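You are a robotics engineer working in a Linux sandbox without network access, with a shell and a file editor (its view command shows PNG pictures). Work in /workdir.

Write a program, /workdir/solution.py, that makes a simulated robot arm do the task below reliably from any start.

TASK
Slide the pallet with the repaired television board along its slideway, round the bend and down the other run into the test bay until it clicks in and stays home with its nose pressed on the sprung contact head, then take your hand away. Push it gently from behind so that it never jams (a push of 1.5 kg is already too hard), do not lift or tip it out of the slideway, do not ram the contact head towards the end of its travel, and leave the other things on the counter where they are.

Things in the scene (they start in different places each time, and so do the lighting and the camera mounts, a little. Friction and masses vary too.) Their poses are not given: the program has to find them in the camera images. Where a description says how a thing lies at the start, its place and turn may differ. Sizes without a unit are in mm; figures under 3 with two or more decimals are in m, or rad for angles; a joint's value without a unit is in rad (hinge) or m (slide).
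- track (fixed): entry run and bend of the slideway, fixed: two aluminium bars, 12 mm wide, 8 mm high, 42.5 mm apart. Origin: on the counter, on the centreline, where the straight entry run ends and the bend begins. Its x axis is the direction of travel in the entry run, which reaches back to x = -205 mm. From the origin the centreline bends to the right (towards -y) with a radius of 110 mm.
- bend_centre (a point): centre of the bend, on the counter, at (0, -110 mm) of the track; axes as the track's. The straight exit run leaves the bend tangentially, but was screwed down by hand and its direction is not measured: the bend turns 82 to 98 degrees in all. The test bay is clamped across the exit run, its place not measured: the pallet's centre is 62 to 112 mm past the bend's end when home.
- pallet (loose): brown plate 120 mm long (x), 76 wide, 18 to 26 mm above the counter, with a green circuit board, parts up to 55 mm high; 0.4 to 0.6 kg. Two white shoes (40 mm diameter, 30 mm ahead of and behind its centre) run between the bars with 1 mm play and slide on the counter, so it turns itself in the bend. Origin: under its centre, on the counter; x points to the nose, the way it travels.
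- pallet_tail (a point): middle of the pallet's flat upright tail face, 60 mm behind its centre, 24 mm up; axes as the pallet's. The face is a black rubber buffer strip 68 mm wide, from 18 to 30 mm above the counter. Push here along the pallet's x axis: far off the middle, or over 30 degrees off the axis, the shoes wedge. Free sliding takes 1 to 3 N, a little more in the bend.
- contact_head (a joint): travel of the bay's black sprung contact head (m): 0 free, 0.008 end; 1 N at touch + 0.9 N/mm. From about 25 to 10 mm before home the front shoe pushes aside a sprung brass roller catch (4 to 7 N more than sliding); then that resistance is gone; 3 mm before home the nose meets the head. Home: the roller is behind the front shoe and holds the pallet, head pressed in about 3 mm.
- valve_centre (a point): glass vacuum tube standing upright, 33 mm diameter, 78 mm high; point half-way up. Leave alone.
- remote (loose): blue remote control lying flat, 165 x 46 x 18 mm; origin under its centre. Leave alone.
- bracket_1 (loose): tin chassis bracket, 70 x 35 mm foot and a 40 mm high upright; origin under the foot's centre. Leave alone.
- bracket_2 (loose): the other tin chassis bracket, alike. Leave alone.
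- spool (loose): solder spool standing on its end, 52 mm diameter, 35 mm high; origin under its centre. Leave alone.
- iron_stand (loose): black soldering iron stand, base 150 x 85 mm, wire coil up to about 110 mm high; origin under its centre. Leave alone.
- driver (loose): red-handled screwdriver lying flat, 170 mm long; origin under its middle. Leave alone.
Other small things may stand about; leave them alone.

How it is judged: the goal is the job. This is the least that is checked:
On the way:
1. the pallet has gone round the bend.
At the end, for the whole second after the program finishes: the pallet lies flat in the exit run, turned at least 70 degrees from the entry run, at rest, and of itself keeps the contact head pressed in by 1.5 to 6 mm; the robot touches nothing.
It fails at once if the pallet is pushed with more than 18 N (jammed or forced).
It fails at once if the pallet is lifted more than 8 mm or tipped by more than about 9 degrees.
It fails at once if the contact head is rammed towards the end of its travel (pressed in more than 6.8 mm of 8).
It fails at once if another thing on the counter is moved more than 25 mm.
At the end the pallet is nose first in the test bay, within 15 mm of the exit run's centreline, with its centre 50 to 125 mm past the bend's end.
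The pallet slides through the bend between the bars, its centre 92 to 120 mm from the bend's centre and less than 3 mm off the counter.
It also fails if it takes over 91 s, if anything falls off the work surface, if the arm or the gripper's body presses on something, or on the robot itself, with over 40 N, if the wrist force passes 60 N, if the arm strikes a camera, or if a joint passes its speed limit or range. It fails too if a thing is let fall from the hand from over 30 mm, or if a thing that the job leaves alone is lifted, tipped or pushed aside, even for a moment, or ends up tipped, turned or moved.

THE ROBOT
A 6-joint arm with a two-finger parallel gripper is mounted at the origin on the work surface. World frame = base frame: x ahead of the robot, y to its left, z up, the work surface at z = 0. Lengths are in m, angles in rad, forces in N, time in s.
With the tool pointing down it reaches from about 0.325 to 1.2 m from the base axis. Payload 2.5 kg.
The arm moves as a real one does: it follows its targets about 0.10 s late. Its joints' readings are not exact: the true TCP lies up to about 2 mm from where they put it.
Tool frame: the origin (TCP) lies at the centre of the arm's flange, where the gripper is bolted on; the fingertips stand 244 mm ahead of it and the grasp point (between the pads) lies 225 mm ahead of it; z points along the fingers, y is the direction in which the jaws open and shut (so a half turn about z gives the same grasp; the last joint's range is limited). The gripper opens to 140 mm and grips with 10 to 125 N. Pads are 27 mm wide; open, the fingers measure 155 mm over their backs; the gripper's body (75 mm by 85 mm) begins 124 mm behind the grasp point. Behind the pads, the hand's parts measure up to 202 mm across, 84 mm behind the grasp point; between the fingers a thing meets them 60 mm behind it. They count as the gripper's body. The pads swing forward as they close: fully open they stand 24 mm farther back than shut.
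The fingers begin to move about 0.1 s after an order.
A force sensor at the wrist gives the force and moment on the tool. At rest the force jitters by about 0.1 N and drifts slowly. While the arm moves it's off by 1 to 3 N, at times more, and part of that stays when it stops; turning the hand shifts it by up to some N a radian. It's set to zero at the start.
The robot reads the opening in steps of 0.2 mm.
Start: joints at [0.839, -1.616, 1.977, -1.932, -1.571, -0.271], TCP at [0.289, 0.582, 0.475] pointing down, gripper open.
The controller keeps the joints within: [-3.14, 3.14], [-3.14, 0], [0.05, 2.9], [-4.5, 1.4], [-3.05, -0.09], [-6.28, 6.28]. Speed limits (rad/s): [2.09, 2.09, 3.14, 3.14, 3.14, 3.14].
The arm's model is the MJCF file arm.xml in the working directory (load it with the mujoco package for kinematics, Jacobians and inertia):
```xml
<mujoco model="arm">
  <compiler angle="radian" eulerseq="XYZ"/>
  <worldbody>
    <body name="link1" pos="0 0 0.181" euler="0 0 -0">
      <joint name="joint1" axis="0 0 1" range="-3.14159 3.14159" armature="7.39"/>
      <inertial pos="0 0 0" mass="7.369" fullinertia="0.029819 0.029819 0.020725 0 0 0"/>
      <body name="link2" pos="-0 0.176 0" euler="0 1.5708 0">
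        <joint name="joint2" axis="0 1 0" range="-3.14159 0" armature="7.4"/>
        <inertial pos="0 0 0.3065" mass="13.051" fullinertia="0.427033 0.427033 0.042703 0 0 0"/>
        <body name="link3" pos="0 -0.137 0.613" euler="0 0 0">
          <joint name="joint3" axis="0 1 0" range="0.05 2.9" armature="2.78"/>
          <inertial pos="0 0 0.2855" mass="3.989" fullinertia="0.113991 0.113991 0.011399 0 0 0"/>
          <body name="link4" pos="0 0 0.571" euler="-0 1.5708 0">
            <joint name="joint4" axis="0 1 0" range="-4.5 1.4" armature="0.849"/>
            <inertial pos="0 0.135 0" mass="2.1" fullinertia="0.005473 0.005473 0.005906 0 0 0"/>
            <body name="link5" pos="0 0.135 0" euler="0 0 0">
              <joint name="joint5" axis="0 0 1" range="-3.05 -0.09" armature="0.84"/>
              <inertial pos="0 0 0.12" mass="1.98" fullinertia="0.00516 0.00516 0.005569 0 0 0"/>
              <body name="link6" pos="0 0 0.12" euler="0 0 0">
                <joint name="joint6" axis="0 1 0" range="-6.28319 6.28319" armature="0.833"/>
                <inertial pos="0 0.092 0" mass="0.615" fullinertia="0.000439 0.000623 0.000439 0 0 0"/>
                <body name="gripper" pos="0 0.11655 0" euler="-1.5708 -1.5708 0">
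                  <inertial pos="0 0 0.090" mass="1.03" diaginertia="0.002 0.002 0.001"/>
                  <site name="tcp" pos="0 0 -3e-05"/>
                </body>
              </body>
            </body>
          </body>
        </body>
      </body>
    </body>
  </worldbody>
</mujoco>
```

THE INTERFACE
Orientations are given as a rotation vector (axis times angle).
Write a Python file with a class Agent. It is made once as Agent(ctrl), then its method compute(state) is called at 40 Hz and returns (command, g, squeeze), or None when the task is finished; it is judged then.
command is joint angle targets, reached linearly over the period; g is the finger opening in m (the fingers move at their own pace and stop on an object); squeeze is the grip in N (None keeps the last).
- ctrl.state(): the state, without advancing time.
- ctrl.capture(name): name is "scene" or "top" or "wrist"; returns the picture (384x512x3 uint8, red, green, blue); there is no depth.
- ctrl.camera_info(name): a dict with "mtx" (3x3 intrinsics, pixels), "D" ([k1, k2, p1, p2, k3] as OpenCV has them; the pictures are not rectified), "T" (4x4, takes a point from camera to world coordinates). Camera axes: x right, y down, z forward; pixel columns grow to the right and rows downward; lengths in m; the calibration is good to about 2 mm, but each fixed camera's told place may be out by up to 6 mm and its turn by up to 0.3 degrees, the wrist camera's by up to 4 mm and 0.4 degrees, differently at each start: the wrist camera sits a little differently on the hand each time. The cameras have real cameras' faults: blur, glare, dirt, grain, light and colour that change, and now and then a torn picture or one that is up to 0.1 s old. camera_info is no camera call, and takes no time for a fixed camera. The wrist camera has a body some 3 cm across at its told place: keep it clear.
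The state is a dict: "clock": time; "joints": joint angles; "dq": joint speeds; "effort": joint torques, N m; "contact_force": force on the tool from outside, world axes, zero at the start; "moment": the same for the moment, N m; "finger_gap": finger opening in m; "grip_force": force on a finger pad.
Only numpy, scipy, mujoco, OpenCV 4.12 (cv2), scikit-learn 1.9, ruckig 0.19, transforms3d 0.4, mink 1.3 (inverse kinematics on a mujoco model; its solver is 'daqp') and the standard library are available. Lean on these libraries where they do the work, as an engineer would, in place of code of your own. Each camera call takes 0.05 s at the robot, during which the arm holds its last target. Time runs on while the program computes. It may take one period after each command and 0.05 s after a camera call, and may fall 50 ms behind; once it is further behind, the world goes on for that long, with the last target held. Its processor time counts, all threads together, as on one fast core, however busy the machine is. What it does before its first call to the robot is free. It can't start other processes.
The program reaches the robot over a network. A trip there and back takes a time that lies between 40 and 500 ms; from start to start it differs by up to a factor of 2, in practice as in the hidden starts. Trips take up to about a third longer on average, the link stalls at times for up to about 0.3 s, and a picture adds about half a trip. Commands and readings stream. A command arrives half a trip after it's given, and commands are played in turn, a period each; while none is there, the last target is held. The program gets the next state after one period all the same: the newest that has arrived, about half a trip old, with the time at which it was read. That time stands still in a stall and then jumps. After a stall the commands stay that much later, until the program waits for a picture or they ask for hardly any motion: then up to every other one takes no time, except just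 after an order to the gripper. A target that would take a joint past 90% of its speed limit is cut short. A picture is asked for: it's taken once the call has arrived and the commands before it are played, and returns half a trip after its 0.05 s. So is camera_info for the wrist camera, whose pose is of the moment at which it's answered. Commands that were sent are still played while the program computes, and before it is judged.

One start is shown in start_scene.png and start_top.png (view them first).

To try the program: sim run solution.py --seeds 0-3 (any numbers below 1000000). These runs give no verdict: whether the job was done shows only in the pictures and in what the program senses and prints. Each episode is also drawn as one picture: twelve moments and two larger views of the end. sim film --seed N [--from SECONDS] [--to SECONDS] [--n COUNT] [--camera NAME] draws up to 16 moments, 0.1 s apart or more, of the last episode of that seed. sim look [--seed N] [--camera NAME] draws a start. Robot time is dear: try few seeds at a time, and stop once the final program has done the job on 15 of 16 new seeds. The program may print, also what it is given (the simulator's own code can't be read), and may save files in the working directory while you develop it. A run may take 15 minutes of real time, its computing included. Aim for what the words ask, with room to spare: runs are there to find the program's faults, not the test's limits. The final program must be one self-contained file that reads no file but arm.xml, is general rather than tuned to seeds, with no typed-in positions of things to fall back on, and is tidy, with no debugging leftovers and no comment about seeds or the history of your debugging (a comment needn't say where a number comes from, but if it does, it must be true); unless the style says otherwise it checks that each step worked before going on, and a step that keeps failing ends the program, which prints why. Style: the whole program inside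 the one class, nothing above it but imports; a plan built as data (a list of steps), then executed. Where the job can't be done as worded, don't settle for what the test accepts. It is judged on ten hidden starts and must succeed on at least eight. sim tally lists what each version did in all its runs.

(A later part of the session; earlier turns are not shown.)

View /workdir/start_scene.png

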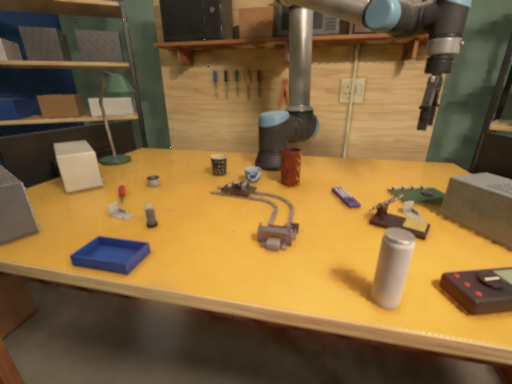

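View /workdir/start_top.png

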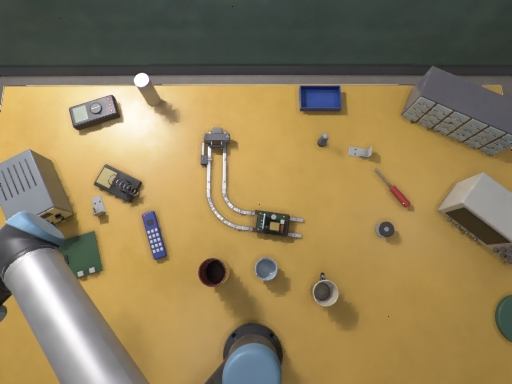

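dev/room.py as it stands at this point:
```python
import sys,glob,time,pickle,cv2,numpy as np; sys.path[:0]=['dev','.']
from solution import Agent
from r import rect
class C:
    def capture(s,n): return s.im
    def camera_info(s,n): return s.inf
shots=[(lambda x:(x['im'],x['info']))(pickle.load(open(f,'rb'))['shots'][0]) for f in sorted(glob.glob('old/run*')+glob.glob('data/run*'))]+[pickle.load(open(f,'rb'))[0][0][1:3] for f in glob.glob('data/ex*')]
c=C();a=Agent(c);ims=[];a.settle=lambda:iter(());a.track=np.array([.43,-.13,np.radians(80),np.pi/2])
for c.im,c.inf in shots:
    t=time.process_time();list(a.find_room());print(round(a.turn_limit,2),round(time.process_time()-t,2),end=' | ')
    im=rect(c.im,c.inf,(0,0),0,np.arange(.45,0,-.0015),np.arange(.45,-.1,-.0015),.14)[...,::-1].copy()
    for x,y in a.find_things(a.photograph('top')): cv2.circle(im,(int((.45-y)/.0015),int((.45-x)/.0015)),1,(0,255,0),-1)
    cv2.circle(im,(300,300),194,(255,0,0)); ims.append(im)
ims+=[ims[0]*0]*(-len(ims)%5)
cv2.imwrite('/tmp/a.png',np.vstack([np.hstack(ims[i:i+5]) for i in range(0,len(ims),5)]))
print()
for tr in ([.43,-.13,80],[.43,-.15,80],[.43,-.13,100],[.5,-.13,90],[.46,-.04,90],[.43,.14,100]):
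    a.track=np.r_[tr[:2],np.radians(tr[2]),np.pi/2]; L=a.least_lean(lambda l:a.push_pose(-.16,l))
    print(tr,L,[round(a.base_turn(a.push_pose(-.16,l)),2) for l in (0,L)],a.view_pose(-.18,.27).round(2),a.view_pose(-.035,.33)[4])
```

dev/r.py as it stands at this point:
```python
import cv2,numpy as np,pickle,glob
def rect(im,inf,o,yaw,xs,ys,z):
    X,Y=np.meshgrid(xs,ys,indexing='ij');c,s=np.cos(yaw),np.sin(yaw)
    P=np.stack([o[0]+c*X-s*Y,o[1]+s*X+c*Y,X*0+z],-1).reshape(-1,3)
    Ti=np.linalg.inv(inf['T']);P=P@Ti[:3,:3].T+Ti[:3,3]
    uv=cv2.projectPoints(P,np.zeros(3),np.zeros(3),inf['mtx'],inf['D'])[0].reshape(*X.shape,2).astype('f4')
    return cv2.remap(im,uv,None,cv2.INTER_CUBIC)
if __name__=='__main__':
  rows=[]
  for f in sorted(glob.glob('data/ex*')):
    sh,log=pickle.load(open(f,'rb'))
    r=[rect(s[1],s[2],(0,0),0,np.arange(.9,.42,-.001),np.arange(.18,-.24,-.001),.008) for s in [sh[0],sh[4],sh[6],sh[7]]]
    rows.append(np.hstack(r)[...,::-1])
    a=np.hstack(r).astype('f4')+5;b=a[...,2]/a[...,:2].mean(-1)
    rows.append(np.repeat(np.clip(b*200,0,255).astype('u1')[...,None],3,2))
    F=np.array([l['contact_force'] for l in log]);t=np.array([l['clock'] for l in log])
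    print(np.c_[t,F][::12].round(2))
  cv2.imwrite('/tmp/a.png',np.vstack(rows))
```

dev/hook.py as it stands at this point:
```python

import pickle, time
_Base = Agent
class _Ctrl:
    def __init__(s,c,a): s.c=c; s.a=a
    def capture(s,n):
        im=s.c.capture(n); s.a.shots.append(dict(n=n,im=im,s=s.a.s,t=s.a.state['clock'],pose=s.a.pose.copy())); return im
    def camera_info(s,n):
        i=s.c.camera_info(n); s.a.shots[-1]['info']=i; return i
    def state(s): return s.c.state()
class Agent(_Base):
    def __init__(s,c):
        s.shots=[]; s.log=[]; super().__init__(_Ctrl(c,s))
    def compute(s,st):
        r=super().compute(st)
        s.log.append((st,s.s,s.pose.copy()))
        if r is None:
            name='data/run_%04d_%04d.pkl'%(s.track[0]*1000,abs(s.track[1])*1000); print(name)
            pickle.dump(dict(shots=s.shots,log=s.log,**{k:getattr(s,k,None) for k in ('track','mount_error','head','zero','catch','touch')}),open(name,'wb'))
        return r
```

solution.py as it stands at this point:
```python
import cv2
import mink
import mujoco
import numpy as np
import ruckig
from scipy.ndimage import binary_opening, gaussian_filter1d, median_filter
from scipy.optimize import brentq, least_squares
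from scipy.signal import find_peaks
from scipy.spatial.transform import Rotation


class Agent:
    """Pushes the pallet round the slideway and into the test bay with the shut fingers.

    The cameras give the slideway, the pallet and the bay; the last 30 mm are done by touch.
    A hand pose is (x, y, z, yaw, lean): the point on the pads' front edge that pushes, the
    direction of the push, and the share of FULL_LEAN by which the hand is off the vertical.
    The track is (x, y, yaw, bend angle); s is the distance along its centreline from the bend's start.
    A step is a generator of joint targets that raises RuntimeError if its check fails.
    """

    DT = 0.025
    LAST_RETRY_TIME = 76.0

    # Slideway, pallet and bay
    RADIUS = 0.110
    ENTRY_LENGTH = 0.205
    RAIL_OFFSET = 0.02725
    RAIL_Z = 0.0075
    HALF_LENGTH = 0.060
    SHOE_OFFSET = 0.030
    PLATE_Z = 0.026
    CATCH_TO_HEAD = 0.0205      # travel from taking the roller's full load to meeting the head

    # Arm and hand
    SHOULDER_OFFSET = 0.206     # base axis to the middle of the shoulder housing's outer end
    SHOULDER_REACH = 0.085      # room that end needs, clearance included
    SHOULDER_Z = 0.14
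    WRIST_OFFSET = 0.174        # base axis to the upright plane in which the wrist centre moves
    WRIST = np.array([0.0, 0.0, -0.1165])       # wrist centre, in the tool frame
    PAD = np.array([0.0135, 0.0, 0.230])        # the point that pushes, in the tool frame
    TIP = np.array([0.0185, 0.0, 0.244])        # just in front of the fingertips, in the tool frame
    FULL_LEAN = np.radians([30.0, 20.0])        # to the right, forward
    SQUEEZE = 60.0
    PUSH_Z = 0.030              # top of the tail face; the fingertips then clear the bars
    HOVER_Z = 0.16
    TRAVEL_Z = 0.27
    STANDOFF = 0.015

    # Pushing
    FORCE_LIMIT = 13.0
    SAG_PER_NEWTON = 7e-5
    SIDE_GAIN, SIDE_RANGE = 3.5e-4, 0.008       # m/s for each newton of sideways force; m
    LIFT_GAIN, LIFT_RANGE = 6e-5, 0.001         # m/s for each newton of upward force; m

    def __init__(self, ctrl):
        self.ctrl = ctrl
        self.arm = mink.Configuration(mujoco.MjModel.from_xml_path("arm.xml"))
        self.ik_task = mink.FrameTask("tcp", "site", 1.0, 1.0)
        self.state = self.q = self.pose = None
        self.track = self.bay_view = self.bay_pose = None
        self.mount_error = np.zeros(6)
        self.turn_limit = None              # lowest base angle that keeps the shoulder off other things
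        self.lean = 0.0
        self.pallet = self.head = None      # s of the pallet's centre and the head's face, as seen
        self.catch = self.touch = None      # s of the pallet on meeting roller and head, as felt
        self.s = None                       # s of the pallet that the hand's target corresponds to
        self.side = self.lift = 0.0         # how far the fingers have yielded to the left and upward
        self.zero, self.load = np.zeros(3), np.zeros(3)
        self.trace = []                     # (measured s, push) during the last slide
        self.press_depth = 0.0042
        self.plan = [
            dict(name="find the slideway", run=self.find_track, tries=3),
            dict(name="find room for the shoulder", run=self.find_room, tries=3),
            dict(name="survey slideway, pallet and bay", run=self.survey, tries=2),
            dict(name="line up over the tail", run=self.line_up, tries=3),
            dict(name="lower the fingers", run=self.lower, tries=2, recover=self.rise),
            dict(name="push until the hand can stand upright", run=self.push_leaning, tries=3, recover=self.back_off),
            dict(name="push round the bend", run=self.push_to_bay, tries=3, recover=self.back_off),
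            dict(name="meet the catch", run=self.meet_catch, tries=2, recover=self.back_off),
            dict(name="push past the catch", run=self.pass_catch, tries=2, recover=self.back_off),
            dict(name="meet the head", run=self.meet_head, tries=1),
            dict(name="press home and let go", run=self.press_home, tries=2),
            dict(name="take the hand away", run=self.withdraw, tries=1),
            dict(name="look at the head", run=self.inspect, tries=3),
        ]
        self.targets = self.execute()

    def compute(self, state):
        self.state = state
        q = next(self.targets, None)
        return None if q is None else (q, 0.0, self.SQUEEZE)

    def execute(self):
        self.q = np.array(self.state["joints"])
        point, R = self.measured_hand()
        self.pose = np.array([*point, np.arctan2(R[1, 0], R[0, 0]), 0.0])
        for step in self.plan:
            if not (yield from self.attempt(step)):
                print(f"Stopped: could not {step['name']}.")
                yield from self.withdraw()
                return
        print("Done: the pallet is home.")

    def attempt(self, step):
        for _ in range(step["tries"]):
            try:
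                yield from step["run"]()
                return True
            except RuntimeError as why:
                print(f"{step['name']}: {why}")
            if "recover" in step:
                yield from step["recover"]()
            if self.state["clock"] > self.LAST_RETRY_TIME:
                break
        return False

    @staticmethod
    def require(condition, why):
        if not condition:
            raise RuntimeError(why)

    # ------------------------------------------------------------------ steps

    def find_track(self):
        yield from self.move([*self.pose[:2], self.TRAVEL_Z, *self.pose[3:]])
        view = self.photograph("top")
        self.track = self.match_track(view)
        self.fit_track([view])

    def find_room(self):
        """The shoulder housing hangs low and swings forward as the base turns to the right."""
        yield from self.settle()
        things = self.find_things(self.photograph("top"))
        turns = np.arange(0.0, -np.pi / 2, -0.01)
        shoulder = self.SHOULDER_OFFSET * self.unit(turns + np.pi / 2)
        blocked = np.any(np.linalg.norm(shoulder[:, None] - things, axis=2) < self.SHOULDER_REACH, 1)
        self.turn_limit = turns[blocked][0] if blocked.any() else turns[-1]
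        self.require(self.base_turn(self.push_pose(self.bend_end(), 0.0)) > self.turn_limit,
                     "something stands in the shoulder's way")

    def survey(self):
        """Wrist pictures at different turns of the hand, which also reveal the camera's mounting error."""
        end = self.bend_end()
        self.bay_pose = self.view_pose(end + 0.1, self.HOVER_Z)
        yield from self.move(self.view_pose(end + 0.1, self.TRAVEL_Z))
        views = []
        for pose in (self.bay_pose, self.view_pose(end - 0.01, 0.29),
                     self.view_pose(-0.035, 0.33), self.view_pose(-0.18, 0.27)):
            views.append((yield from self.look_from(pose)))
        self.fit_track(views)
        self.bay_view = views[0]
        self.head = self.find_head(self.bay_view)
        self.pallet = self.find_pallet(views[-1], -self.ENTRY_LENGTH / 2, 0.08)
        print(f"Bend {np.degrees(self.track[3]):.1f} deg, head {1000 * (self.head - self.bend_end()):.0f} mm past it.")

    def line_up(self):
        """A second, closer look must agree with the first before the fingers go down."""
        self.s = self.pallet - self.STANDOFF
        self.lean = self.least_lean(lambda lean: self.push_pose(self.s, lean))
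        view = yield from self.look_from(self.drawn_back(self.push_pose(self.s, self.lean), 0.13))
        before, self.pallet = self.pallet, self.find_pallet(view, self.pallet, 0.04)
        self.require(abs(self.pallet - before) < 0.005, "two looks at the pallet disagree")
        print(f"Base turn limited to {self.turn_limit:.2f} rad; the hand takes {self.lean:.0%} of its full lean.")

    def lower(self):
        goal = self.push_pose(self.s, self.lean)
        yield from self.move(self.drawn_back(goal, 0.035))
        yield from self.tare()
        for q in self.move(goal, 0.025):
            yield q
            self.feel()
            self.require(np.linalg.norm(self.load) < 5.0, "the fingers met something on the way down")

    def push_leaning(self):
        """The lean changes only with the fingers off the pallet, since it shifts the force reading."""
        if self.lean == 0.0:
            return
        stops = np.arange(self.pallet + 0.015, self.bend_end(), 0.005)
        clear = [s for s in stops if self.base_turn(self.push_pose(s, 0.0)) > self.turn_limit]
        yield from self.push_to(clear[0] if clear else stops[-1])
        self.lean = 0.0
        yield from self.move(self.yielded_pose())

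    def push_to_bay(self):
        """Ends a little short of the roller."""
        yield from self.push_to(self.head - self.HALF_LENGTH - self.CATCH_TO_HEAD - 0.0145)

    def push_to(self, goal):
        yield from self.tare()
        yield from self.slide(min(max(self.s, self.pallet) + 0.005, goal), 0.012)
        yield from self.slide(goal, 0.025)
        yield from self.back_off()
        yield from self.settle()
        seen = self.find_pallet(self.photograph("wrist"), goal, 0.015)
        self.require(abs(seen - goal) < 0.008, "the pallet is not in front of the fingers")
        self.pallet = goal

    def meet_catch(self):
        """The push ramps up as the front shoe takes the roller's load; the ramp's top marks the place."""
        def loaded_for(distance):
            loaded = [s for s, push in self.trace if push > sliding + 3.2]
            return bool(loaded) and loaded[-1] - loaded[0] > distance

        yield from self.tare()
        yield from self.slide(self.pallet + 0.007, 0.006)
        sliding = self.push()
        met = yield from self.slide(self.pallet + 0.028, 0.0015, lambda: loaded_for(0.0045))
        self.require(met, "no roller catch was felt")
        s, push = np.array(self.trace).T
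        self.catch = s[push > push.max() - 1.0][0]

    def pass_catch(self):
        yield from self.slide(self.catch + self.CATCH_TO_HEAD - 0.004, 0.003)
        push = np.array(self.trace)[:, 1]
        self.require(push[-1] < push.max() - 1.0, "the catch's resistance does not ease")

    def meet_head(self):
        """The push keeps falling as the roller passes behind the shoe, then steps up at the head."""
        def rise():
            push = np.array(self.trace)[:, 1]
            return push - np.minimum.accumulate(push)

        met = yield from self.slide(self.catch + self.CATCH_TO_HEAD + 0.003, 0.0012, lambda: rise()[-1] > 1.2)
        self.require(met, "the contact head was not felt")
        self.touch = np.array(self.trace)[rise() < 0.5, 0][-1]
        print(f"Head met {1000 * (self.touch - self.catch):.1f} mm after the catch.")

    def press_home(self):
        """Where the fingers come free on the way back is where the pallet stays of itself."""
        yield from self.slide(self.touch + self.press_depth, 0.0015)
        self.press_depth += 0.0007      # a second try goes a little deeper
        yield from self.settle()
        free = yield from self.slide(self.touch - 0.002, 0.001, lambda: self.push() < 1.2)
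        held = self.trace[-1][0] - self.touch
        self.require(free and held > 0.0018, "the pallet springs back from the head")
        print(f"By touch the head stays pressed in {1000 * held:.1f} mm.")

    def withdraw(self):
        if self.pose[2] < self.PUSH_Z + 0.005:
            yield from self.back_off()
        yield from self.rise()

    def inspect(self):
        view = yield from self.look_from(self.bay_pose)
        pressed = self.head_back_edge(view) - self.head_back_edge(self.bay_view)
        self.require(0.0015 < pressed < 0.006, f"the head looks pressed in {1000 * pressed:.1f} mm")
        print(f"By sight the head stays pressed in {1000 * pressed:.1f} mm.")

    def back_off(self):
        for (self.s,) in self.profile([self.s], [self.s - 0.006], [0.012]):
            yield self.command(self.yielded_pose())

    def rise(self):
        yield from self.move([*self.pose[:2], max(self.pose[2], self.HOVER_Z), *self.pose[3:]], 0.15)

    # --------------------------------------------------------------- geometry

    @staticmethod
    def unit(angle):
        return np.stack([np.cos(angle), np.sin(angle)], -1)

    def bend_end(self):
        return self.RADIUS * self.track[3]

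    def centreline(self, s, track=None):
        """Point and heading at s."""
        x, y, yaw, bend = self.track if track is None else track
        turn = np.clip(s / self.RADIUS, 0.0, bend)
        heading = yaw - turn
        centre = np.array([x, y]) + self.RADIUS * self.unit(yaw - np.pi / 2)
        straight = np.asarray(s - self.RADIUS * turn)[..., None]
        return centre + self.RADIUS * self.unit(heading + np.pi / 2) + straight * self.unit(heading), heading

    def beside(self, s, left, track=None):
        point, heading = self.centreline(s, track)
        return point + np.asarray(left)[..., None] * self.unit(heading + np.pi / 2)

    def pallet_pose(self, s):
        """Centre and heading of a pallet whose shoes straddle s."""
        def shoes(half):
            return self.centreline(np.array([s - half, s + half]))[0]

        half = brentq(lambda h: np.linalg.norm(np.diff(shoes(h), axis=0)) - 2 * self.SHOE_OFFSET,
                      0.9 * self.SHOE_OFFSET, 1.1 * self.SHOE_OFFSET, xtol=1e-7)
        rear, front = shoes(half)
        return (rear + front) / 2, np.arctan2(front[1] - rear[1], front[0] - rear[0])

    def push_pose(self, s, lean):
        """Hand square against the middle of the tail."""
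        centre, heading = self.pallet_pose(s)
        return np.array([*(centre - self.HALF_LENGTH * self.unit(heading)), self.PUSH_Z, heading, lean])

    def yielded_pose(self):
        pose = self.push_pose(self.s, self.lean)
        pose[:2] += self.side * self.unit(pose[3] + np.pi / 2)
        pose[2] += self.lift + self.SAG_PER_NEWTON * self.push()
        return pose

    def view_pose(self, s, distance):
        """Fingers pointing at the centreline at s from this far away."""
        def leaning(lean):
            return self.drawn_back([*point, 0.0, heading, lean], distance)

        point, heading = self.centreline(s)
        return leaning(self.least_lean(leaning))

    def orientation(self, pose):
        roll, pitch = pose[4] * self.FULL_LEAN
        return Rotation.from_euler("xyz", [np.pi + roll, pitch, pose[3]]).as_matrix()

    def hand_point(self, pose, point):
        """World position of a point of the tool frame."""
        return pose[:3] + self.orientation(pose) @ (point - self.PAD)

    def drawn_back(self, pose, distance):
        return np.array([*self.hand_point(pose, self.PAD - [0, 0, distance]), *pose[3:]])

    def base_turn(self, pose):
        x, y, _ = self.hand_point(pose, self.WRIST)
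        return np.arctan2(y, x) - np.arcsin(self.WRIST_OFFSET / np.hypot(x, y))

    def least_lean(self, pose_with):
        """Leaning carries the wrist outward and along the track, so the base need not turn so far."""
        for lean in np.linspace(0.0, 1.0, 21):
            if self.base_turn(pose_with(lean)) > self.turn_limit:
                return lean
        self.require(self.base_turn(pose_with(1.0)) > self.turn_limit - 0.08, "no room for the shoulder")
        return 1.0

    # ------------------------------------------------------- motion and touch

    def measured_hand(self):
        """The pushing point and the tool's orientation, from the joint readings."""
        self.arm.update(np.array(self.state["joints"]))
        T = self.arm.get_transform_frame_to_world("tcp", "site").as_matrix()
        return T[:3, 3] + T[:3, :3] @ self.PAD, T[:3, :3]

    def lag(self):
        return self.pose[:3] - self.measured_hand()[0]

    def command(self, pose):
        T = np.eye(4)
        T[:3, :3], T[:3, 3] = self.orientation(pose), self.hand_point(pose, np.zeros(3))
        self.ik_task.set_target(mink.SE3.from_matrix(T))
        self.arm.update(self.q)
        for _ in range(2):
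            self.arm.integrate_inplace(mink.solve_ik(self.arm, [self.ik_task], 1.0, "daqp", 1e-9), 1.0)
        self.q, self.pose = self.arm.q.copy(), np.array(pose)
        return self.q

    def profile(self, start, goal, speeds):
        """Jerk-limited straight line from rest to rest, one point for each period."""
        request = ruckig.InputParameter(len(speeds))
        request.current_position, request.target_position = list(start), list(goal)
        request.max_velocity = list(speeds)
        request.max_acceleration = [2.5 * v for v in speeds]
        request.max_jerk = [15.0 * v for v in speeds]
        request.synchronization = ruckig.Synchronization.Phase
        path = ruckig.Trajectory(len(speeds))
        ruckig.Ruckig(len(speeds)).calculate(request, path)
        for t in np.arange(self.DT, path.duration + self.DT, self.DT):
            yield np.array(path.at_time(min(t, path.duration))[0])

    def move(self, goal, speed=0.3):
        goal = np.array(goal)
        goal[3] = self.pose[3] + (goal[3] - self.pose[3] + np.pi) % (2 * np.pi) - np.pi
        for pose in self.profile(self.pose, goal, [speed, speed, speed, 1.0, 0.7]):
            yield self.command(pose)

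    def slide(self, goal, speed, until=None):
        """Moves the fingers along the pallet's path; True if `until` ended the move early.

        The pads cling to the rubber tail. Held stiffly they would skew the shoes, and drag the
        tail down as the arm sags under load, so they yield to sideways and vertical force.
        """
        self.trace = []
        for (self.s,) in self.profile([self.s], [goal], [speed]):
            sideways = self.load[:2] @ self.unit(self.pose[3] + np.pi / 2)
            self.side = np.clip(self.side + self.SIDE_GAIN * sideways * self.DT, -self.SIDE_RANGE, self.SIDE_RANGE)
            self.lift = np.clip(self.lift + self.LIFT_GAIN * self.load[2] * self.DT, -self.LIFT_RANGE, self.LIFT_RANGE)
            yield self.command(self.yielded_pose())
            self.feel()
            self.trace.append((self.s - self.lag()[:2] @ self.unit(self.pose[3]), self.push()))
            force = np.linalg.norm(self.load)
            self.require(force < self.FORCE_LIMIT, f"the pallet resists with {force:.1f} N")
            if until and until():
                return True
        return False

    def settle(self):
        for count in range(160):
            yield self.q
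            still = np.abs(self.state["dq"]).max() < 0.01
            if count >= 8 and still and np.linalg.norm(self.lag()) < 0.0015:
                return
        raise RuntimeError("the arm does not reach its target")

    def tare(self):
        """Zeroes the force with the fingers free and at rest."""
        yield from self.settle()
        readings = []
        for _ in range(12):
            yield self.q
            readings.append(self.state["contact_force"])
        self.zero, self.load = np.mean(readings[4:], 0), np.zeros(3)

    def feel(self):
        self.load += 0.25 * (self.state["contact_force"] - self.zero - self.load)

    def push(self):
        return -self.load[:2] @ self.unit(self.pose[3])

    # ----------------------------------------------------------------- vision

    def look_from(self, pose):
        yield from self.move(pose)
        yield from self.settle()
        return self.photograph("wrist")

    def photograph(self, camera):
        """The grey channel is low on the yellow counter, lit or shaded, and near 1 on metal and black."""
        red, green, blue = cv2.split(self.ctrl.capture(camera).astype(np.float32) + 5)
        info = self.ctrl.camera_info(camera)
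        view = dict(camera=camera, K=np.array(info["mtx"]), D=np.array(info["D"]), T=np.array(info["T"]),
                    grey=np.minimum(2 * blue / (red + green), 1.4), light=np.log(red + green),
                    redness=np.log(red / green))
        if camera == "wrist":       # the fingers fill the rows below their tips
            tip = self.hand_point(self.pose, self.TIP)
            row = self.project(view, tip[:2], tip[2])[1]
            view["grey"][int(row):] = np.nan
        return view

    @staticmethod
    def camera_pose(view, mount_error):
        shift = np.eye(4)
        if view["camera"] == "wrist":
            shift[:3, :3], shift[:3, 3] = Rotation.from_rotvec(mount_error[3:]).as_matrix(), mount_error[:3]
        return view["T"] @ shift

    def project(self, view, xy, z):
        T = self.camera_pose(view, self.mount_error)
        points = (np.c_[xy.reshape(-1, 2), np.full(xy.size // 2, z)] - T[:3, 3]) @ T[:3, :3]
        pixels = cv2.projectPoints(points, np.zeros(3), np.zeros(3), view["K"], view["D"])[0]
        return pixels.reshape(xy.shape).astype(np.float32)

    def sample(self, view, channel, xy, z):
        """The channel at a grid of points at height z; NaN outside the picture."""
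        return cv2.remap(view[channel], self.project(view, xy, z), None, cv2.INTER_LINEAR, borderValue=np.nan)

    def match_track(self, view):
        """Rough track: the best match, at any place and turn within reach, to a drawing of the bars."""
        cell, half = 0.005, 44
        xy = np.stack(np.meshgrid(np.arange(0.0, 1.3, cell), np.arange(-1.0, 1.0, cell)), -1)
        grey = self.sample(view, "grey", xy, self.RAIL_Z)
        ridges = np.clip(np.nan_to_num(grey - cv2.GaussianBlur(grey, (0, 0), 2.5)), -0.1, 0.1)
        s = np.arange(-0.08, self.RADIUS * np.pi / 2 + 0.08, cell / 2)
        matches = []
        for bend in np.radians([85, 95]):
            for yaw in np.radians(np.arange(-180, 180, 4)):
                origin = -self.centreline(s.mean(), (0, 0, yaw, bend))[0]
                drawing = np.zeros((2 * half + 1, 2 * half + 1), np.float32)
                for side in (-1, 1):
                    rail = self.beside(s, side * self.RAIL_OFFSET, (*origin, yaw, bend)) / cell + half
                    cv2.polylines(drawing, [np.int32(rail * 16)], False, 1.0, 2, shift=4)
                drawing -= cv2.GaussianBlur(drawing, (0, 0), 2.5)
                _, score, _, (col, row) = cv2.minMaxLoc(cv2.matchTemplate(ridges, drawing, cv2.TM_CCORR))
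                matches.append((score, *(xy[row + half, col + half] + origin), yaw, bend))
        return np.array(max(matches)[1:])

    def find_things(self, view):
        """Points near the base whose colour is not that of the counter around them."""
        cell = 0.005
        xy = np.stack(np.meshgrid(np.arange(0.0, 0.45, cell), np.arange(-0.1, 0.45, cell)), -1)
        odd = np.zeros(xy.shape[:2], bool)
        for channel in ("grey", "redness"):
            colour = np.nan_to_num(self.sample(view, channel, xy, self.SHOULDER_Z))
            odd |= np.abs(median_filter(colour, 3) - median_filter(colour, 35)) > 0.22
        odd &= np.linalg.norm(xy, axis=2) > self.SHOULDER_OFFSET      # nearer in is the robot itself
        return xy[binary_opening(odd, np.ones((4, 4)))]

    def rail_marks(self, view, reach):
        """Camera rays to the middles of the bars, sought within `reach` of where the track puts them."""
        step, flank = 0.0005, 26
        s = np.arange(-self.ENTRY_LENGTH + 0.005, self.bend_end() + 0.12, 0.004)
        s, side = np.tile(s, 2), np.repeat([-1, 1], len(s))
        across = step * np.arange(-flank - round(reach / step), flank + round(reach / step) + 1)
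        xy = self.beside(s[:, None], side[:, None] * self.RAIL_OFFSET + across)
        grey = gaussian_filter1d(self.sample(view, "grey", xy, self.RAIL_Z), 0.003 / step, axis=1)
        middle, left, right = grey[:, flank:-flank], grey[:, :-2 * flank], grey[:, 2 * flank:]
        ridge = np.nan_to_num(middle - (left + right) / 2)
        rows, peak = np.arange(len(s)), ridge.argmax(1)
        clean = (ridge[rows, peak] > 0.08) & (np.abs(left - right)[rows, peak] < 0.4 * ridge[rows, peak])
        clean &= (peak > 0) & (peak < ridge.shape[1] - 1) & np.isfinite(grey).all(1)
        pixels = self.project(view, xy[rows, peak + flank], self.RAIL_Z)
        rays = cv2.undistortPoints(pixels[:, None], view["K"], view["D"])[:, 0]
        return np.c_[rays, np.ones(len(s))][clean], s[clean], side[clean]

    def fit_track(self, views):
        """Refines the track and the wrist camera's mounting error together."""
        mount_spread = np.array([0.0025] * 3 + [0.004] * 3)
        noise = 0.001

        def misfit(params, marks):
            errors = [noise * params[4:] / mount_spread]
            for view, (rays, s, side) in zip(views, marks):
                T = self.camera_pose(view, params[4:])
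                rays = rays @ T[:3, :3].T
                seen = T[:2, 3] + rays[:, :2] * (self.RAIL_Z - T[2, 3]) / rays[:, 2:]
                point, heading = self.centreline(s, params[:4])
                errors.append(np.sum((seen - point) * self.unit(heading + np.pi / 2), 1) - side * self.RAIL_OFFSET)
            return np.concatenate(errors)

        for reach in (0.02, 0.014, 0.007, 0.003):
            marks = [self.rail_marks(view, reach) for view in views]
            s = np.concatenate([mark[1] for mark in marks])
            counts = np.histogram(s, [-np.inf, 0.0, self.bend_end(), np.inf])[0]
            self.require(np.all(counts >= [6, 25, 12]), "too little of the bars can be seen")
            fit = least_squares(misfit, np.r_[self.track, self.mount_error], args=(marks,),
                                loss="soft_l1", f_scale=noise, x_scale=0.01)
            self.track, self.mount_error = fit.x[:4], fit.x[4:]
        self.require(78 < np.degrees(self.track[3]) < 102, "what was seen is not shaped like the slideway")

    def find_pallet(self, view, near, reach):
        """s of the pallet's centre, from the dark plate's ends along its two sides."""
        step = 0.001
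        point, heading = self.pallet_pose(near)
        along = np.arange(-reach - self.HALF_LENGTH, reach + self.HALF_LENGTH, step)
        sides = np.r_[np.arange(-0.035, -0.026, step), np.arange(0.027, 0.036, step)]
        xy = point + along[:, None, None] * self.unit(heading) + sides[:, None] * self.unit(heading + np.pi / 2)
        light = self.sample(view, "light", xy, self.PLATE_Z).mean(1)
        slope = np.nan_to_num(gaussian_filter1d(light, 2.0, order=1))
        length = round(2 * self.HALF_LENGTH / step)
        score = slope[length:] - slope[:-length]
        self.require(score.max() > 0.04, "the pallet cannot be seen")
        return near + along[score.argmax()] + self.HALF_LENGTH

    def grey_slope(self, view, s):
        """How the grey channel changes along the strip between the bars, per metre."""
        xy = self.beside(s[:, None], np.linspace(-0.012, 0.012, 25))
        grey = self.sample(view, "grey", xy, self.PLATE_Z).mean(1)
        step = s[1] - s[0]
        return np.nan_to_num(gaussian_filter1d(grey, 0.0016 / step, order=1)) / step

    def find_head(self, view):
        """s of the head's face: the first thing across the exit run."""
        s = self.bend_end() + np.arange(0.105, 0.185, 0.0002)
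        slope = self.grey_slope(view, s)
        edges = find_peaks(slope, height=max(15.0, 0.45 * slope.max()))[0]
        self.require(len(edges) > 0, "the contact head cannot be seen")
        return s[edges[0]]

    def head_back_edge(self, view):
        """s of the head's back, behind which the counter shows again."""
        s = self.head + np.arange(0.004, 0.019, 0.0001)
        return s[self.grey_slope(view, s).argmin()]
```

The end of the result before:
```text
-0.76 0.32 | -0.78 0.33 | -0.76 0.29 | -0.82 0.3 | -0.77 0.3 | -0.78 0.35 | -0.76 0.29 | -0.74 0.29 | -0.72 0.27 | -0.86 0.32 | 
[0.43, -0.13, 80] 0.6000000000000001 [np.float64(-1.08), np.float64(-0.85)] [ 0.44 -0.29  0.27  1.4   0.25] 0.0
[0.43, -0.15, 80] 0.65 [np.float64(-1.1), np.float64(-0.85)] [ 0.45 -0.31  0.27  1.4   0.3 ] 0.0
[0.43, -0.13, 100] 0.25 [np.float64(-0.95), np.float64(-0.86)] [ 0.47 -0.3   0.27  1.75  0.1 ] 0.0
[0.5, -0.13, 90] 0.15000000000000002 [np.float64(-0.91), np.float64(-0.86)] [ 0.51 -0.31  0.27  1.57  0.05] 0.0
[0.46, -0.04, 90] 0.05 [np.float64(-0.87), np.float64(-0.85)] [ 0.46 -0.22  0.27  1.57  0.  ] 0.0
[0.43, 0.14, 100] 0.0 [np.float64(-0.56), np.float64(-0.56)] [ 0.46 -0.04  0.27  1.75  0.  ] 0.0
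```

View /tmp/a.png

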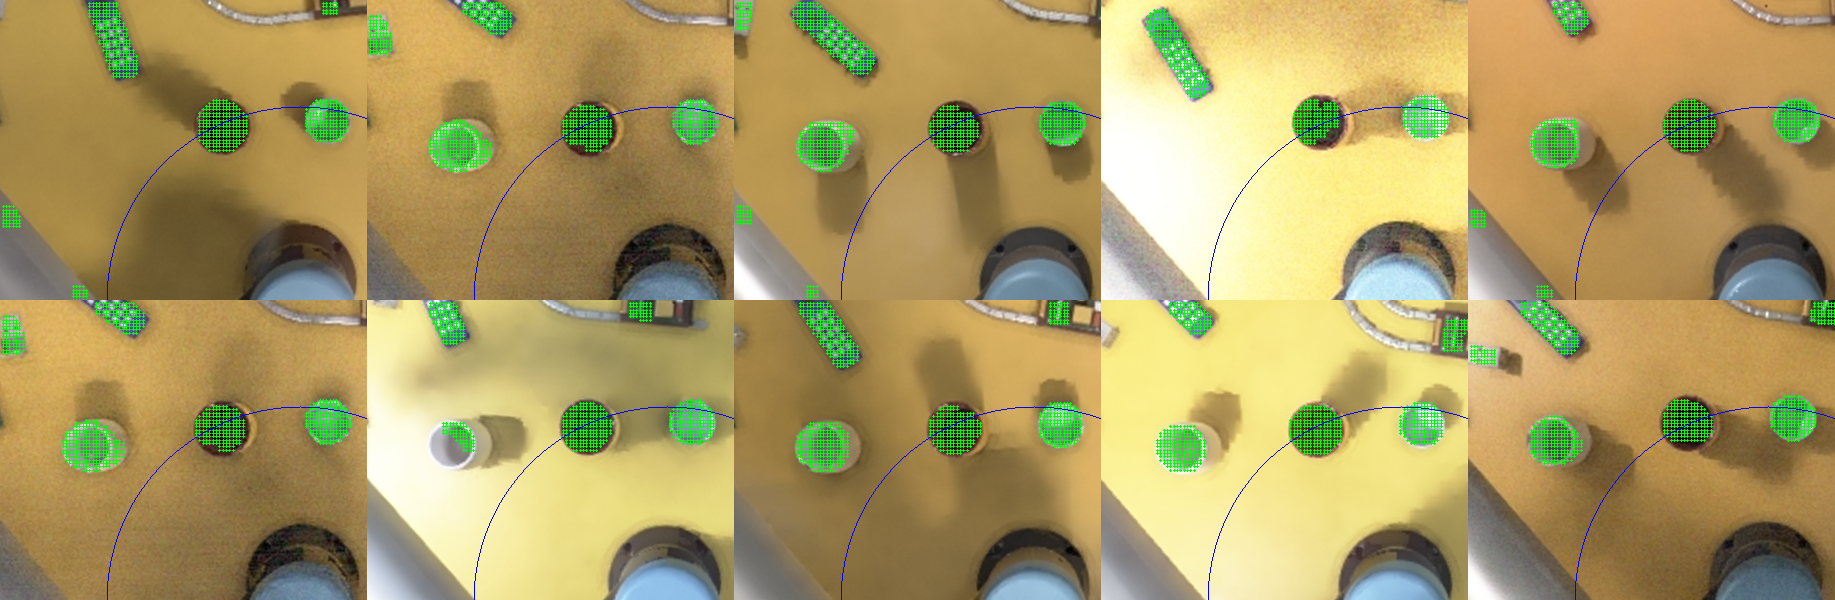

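```bash
cd /workdir; python - <<'E'
s=open('solution.py').read()
def rep(a,b):
    global s
    assert s.count(a)==1,a
    s=s.replace(a,b)
i=s.index("    def find_things");j=s.index("    def rail_marks")
s=s[:i]+'''    def find_things(self, view):
        """Points in front of the base that differ from the counter around them by more than a shadow does."""
        cell = 0.005
        xy = np.stack(np.meshgrid(np.arange(0.07, 0.45, cell), np.arange(-0.1, 0.45, cell)), -1)
        odd = np.zeros(xy.shape[:2], bool)
        for channel, tolerance in (("grey", 0.22), ("redness", 0.22), ("light", 1.0)):
            values = np.nan_to_num(self.sample(view, channel, xy, self.SHOULDER_Z))
            odd |= np.abs(median_filter(values, 3) - median_filter(values, 35)) > tolerance
        odd &= np.linalg.norm(xy, axis=2) > self.SHOULDER_OFFSET      # nearer in is the robot itself
        return xy[binary_opening(odd, np.ones((4, 4)))]

'''+s[j:]
rep("turns[blocked][0] if","turns[blocked][0] + self.TURN_MARGIN if")
rep("    SHOULDER_Z = 0.14\n","    SHOULDER_Z = 0.14\n    TURN_MARGIN = 0.06\n")
rep("self.turn_limit - 0.08,","self.turn_limit - 2 * self.TURN_MARGIN,\n                    ")
open('solution.py','w').write(s)
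E
python dev/room.py; sed -i "s/'head','zero'/'turn_limit','head','zero'/" dev/hook.py; cat solution.py dev/hook.py > dev/logged.py; mv data/run* old; sim run dev/logged.py --seeds 107;  sim run dev/logged.py --seeds 111; sim tally | tail -2
```

```text
-0.7 0.37 | -0.72 0.41 | -0.7 0.35 | -0.73 0.34 | -0.71 0.36 | -0.72 0.41 | -0.7 0.33 | -0.68 0.34 | -0.66 0.34 | -0.73 0.38 | 
[0.43, -0.13, 80] 1.0 [np.float64(-1.08), np.float64(-0.74)] [ 0.47 -0.28  0.26  1.4   0.45] 0.1
[0.43, -0.15, 80] 1.0 [np.float64(-1.1), np.float64(-0.76)] [ 0.48 -0.29  0.26  1.4   0.5 ] 0.15000000000000002
[0.43, -0.13, 100] 0.65 [np.float64(-0.95), np.float64(-0.72)] [ 0.5  -0.27  0.27  1.75  0.3 ] 0.05
[0.5, -0.13, 90] 0.55 [np.float64(-0.91), np.float64(-0.73)] [ 0.54 -0.29  0.27  1.57  0.25] 0.0
[0.46, -0.04, 90] 0.35000000000000003 [np.float64(-0.87), np.float64(-0.73)] [ 0.48 -0.21  0.27  1.57  0.15] 0.0
[0.43, 0.14, 100] 0.0 [np.float64(-0.56), np.float64(-0.56)] [ 0.46 -0.04  0.27  1.75  0.  ] 0.0
seed 107: ran (71.99 s, 0.8 s of it while the program computed)
  peaks (forces smoothed over 0.04 s; joint_speed as a share of its limit): {'wrist_N': 9.07, 'joint_speed': 0.39}
  printed:
    Bend 94.4 deg, head 163 mm past it.
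    Base turn limited to -0.71 rad; the hand takes 70% of its full lean.
    Head met 20.7 mm after the catch.
    By touch the head stays pressed in 2.7 mm.
    By sight the head stays pressed in 3.8 mm.
    Done: the pallet is home.
    data/run_0430_0119.pkl
seed 107 drawn, picture: /workdir/pics/film_31_107.png
1 run
seed 111: ran (63.68 s, 0.73 s of it while the program computed)
  peaks (forces smoothed over 0.04 s; joint_speed as a share of its limit): {'wrist_N': 8.04, 'joint_speed': 0.39}
  printed:
    Bend 85.0 deg, head 141 mm past it.
    Base turn limited to -0.96 rad; the hand takes 0% of its full lean.
    Head met 20.8 mm after the catch.
    By touch the head stays pressed in 2.9 mm.
    By sight the head stays pressed in 3.5 mm.
    Done: the pallet is home.
    data/run_0485_0123.pkl
seed 111 drawn, picture: /workdir/pics/film_32_111.png
1 run
version 7, dev/logged.py: 2 runs, on seeds 107,111; peak wrist force 9 N, highest fall 0 mm, largest shift of a thing to be left alone 2 mm
The program as it stands hasn't run.
```

```bash
cd /workdir; cat > dev/room2.py <<'E'
import sys,glob,time,pickle,cv2,numpy as np; sys.path[:0]=['dev','.']
from solution import Agent
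from scipy.ndimage import median_filter
from r import rect
class C:
    def capture(s,n): return s.im
    def camera_info(s,n): return s.inf
c=C();a=Agent(c);rows=[]
for f in glob.glob('data/run*'):
  d=pickle.load(open(f,'rb')); print(f,min(l[0]['joints'][0] for l in d['log']))
  for sh in d['shots'][:2]:
    c.im,c.inf=sh['im'],sh['info'];v=a.photograph('top')
    xy=np.stack(np.meshgrid(np.arange(0.07,.45,.005),np.arange(-.1,.45,.005)),-1)
    r=[rect(c.im,c.inf,(0,0),0,np.arange(.45,.07,-.00125)[:304],np.arange(.45,-.1,-.00125)[:440],.14)[...,::-1].copy()]
    for x,y in a.find_things(v): cv2.circle(r[0],(int((.45-y)/.00125),int((.45-x)/.00125)),1,(0,255,0),-1)
    for ch,t in (("grey", 0.22), ("redness", 0.22), ("light", 1.0)):
        w=a.sample(v,ch,xy,.14);e=(median_filter(w,3)-median_filter(w,35))/t
        r.append(cv2.cvtColor(cv2.resize(np.clip(128+e*64,0,255).astype('u1').T[::-1,::-1],(440,304),interpolation=0),cv2.COLOR_GRAY2BGR))
    rows.append(np.hstack(r))
cv2.imwrite('/tmp/a.png',np.vstack(rows))
E
python dev/room2.py
```

View /tmp/a.png

```text
data/run_0430_0119.pkl -0.7193438956431942
data/run_0485_0123.pkl -0.921208287611714
```

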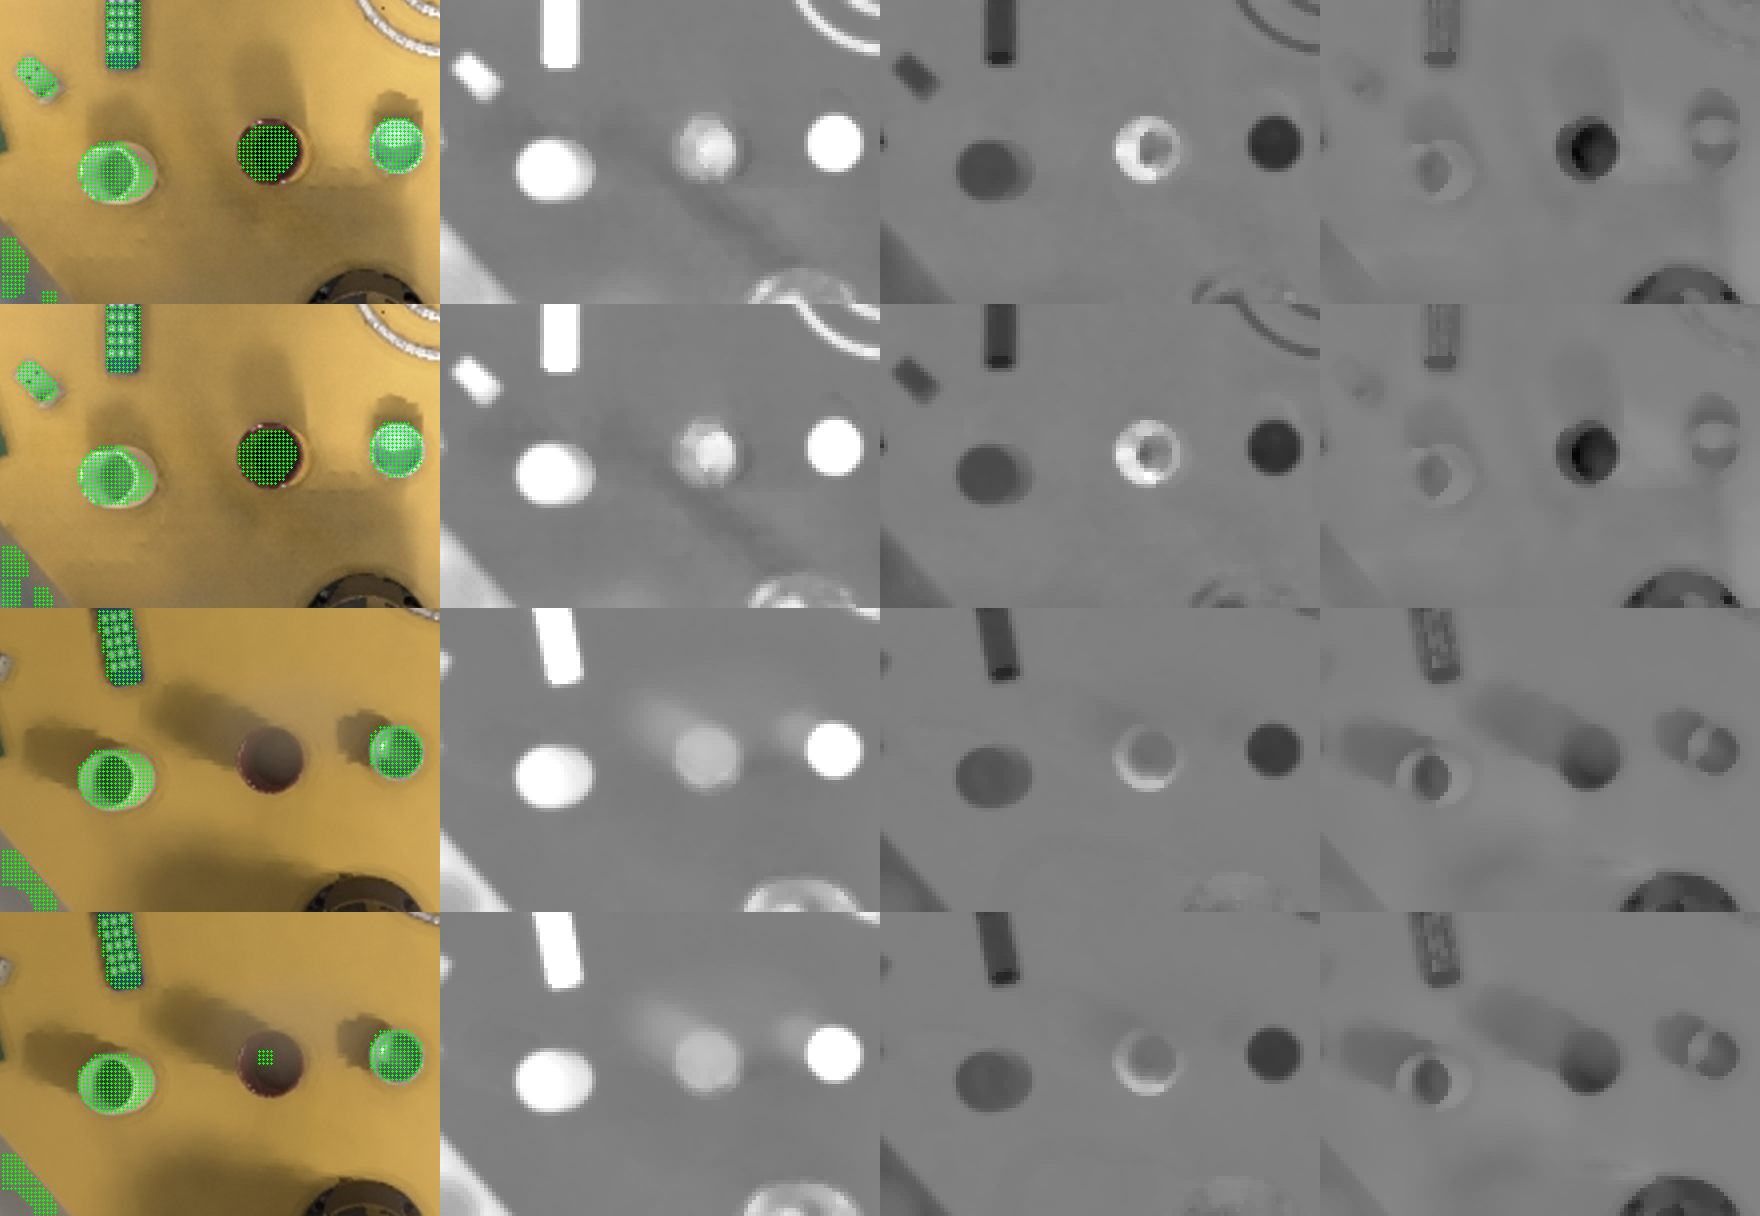

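```bash
cd /workdir; python - <<'E'
s=open('solution.py').read()
def rep(a,b):
    global s
    assert s.count(a)==1,a
    s=s.replace(a,b)
def between(a,b,new):
    global s
    i=s.index(a);j=s.index(b,i);s=s[:i]+new+s[j:]
between("    def find_things","    def rail_marks",'''    def find_turn_limit(self, view):
        """The shoulder housing hangs low and swings forward as the base turns to the right.

        Heights cannot be told from above, so whatever differs from the counter around it by
        more than a shadow does is taken to be tall.
        """
        cell = 0.005
        xy = np.stack(np.meshgrid(np.arange(0.07, 0.45, cell), np.arange(-0.1, 0.45, cell)), -1)
        contrast = []
        for channel, scale in (("grey", 0.16), ("redness", 0.16), ("light", 1.0)):
            values = np.nan_to_num(self.sample(view, channel, xy, self.SHOULDER_Z))
            contrast.append((median_filter(values, 3) - median_filter(values, 35)) / scale)
        beyond_robot = np.linalg.norm(xy, axis=2) > self.SHOULDER_OFFSET
        things = xy[binary_opening((np.linalg.norm(contrast, axis=0) > 0.85) & beyond_robot, np.ones((4, 4)))]
        turns = np.arange(0.0, -np.pi / 2, -0.01)
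        shoulder = self.SHOULDER_OFFSET * self.unit(turns + np.pi / 2)
        blocked = np.any(np.linalg.norm(shoulder[:, None] - things, axis=2) < self.SHOULDER_REACH, 1)
        return turns[blocked][0] + self.TURN_MARGIN if blocked.any() else turns[-1]

''')
between("\n    def find_room","\n    def survey","        self.turn_limit = self.find_turn_limit(view)\n")
rep('''            dict(name="find room for the shoulder", run=self.find_room, tries=3),\n''',"")
between('''        for lean in np.linspace(0.0, 1.0, 21)''',"    # ------------------------------------------------------- motion",'''        leans = np.linspace(0.0, 1.0, 21)
        return next((lean for lean in leans if self.base_turn(pose_with(lean)) > self.turn_limit), 1.0)

''')
rep("TURN_MARGIN = 0.06","TURN_MARGIN = 0.05")
open('solution.py','w').write(s)
E
cat > dev/room.py <<'E'
import sys,glob,time,pickle,cv2,numpy as np; sys.path[:0]=['dev','.']
import solution
from r import rect
class C:
    def capture(s,n): return s.im
    def camera_info(s,n): return s.inf
shots=[(lambda x:(x['im'],x['info']))(pickle.load(open(f,'rb'))['shots'][0]) for f in sorted(glob.glob('old/run*')+glob.glob('data/run*'))]+[pickle.load(open(f,'rb'))[0][0][1:3] for f in glob.glob('data/ex*')]
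print('calibrated',len(shots))
shots+=[(cv2.resize(cv2.imread(f'/tmp/f/top_{s}.png')[:,:600],(512,384))[...,::-1].copy(),shots[0][1]) for s in range(100,116)]
bo=solution.binary_opening
def spy(*x):
    global M; M=bo(*x); return M
solution.binary_opening=spy
c=C();a=solution.Agent(c);ims=[]
for c.im,c.inf in shots:
    print(round(a.find_turn_limit(a.photograph('top')),2),end=' | ')
    im=rect(c.im,c.inf,(0,0),0,np.arange(.45,0,-.002),np.arange(.45,-.1,-.002),.14)[...,::-1].copy()
    xy=np.stack(np.meshgrid(np.arange(0.07,.45,.005),np.arange(-.1,.45,.005)),-1)
    for x,y in xy[M]: im[int((.45-x)/.002),int((.45-y)/.002)]=(0,255,0)
    cv2.circle(im,(225,225),145,(255,0,0)); ims.append(im)
ims+=[ims[0]*0]*(-len(ims)%7)
cv2.imwrite('/tmp/a.png',np.vstack([np.hstack(ims[i:i+7]) for i in range(0,len(ims),7)]))
E
python dev/room.py
```

View /tmp/a.png

```text
calibrated 12
-0.71 | -0.71 | -0.7 | -0.7 | -0.68 | -0.68 | -0.69 | -0.69 | -0.68 | -0.74 | -0.66 | 
Traceback (most recent call last):
  File "/workdir/dev/room.py", line 19, in <module>
    for x,y in xy[M]: im[int((.45-x)/.002),int((.45-y)/.002)]=(0,255,0)
                      ~~^^^^^^^^^^^^^^^^^^^^^^^^^^^^^^^^^^^^^
IndexError: index 275 is out of bounds for axis 1 with size 275
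```

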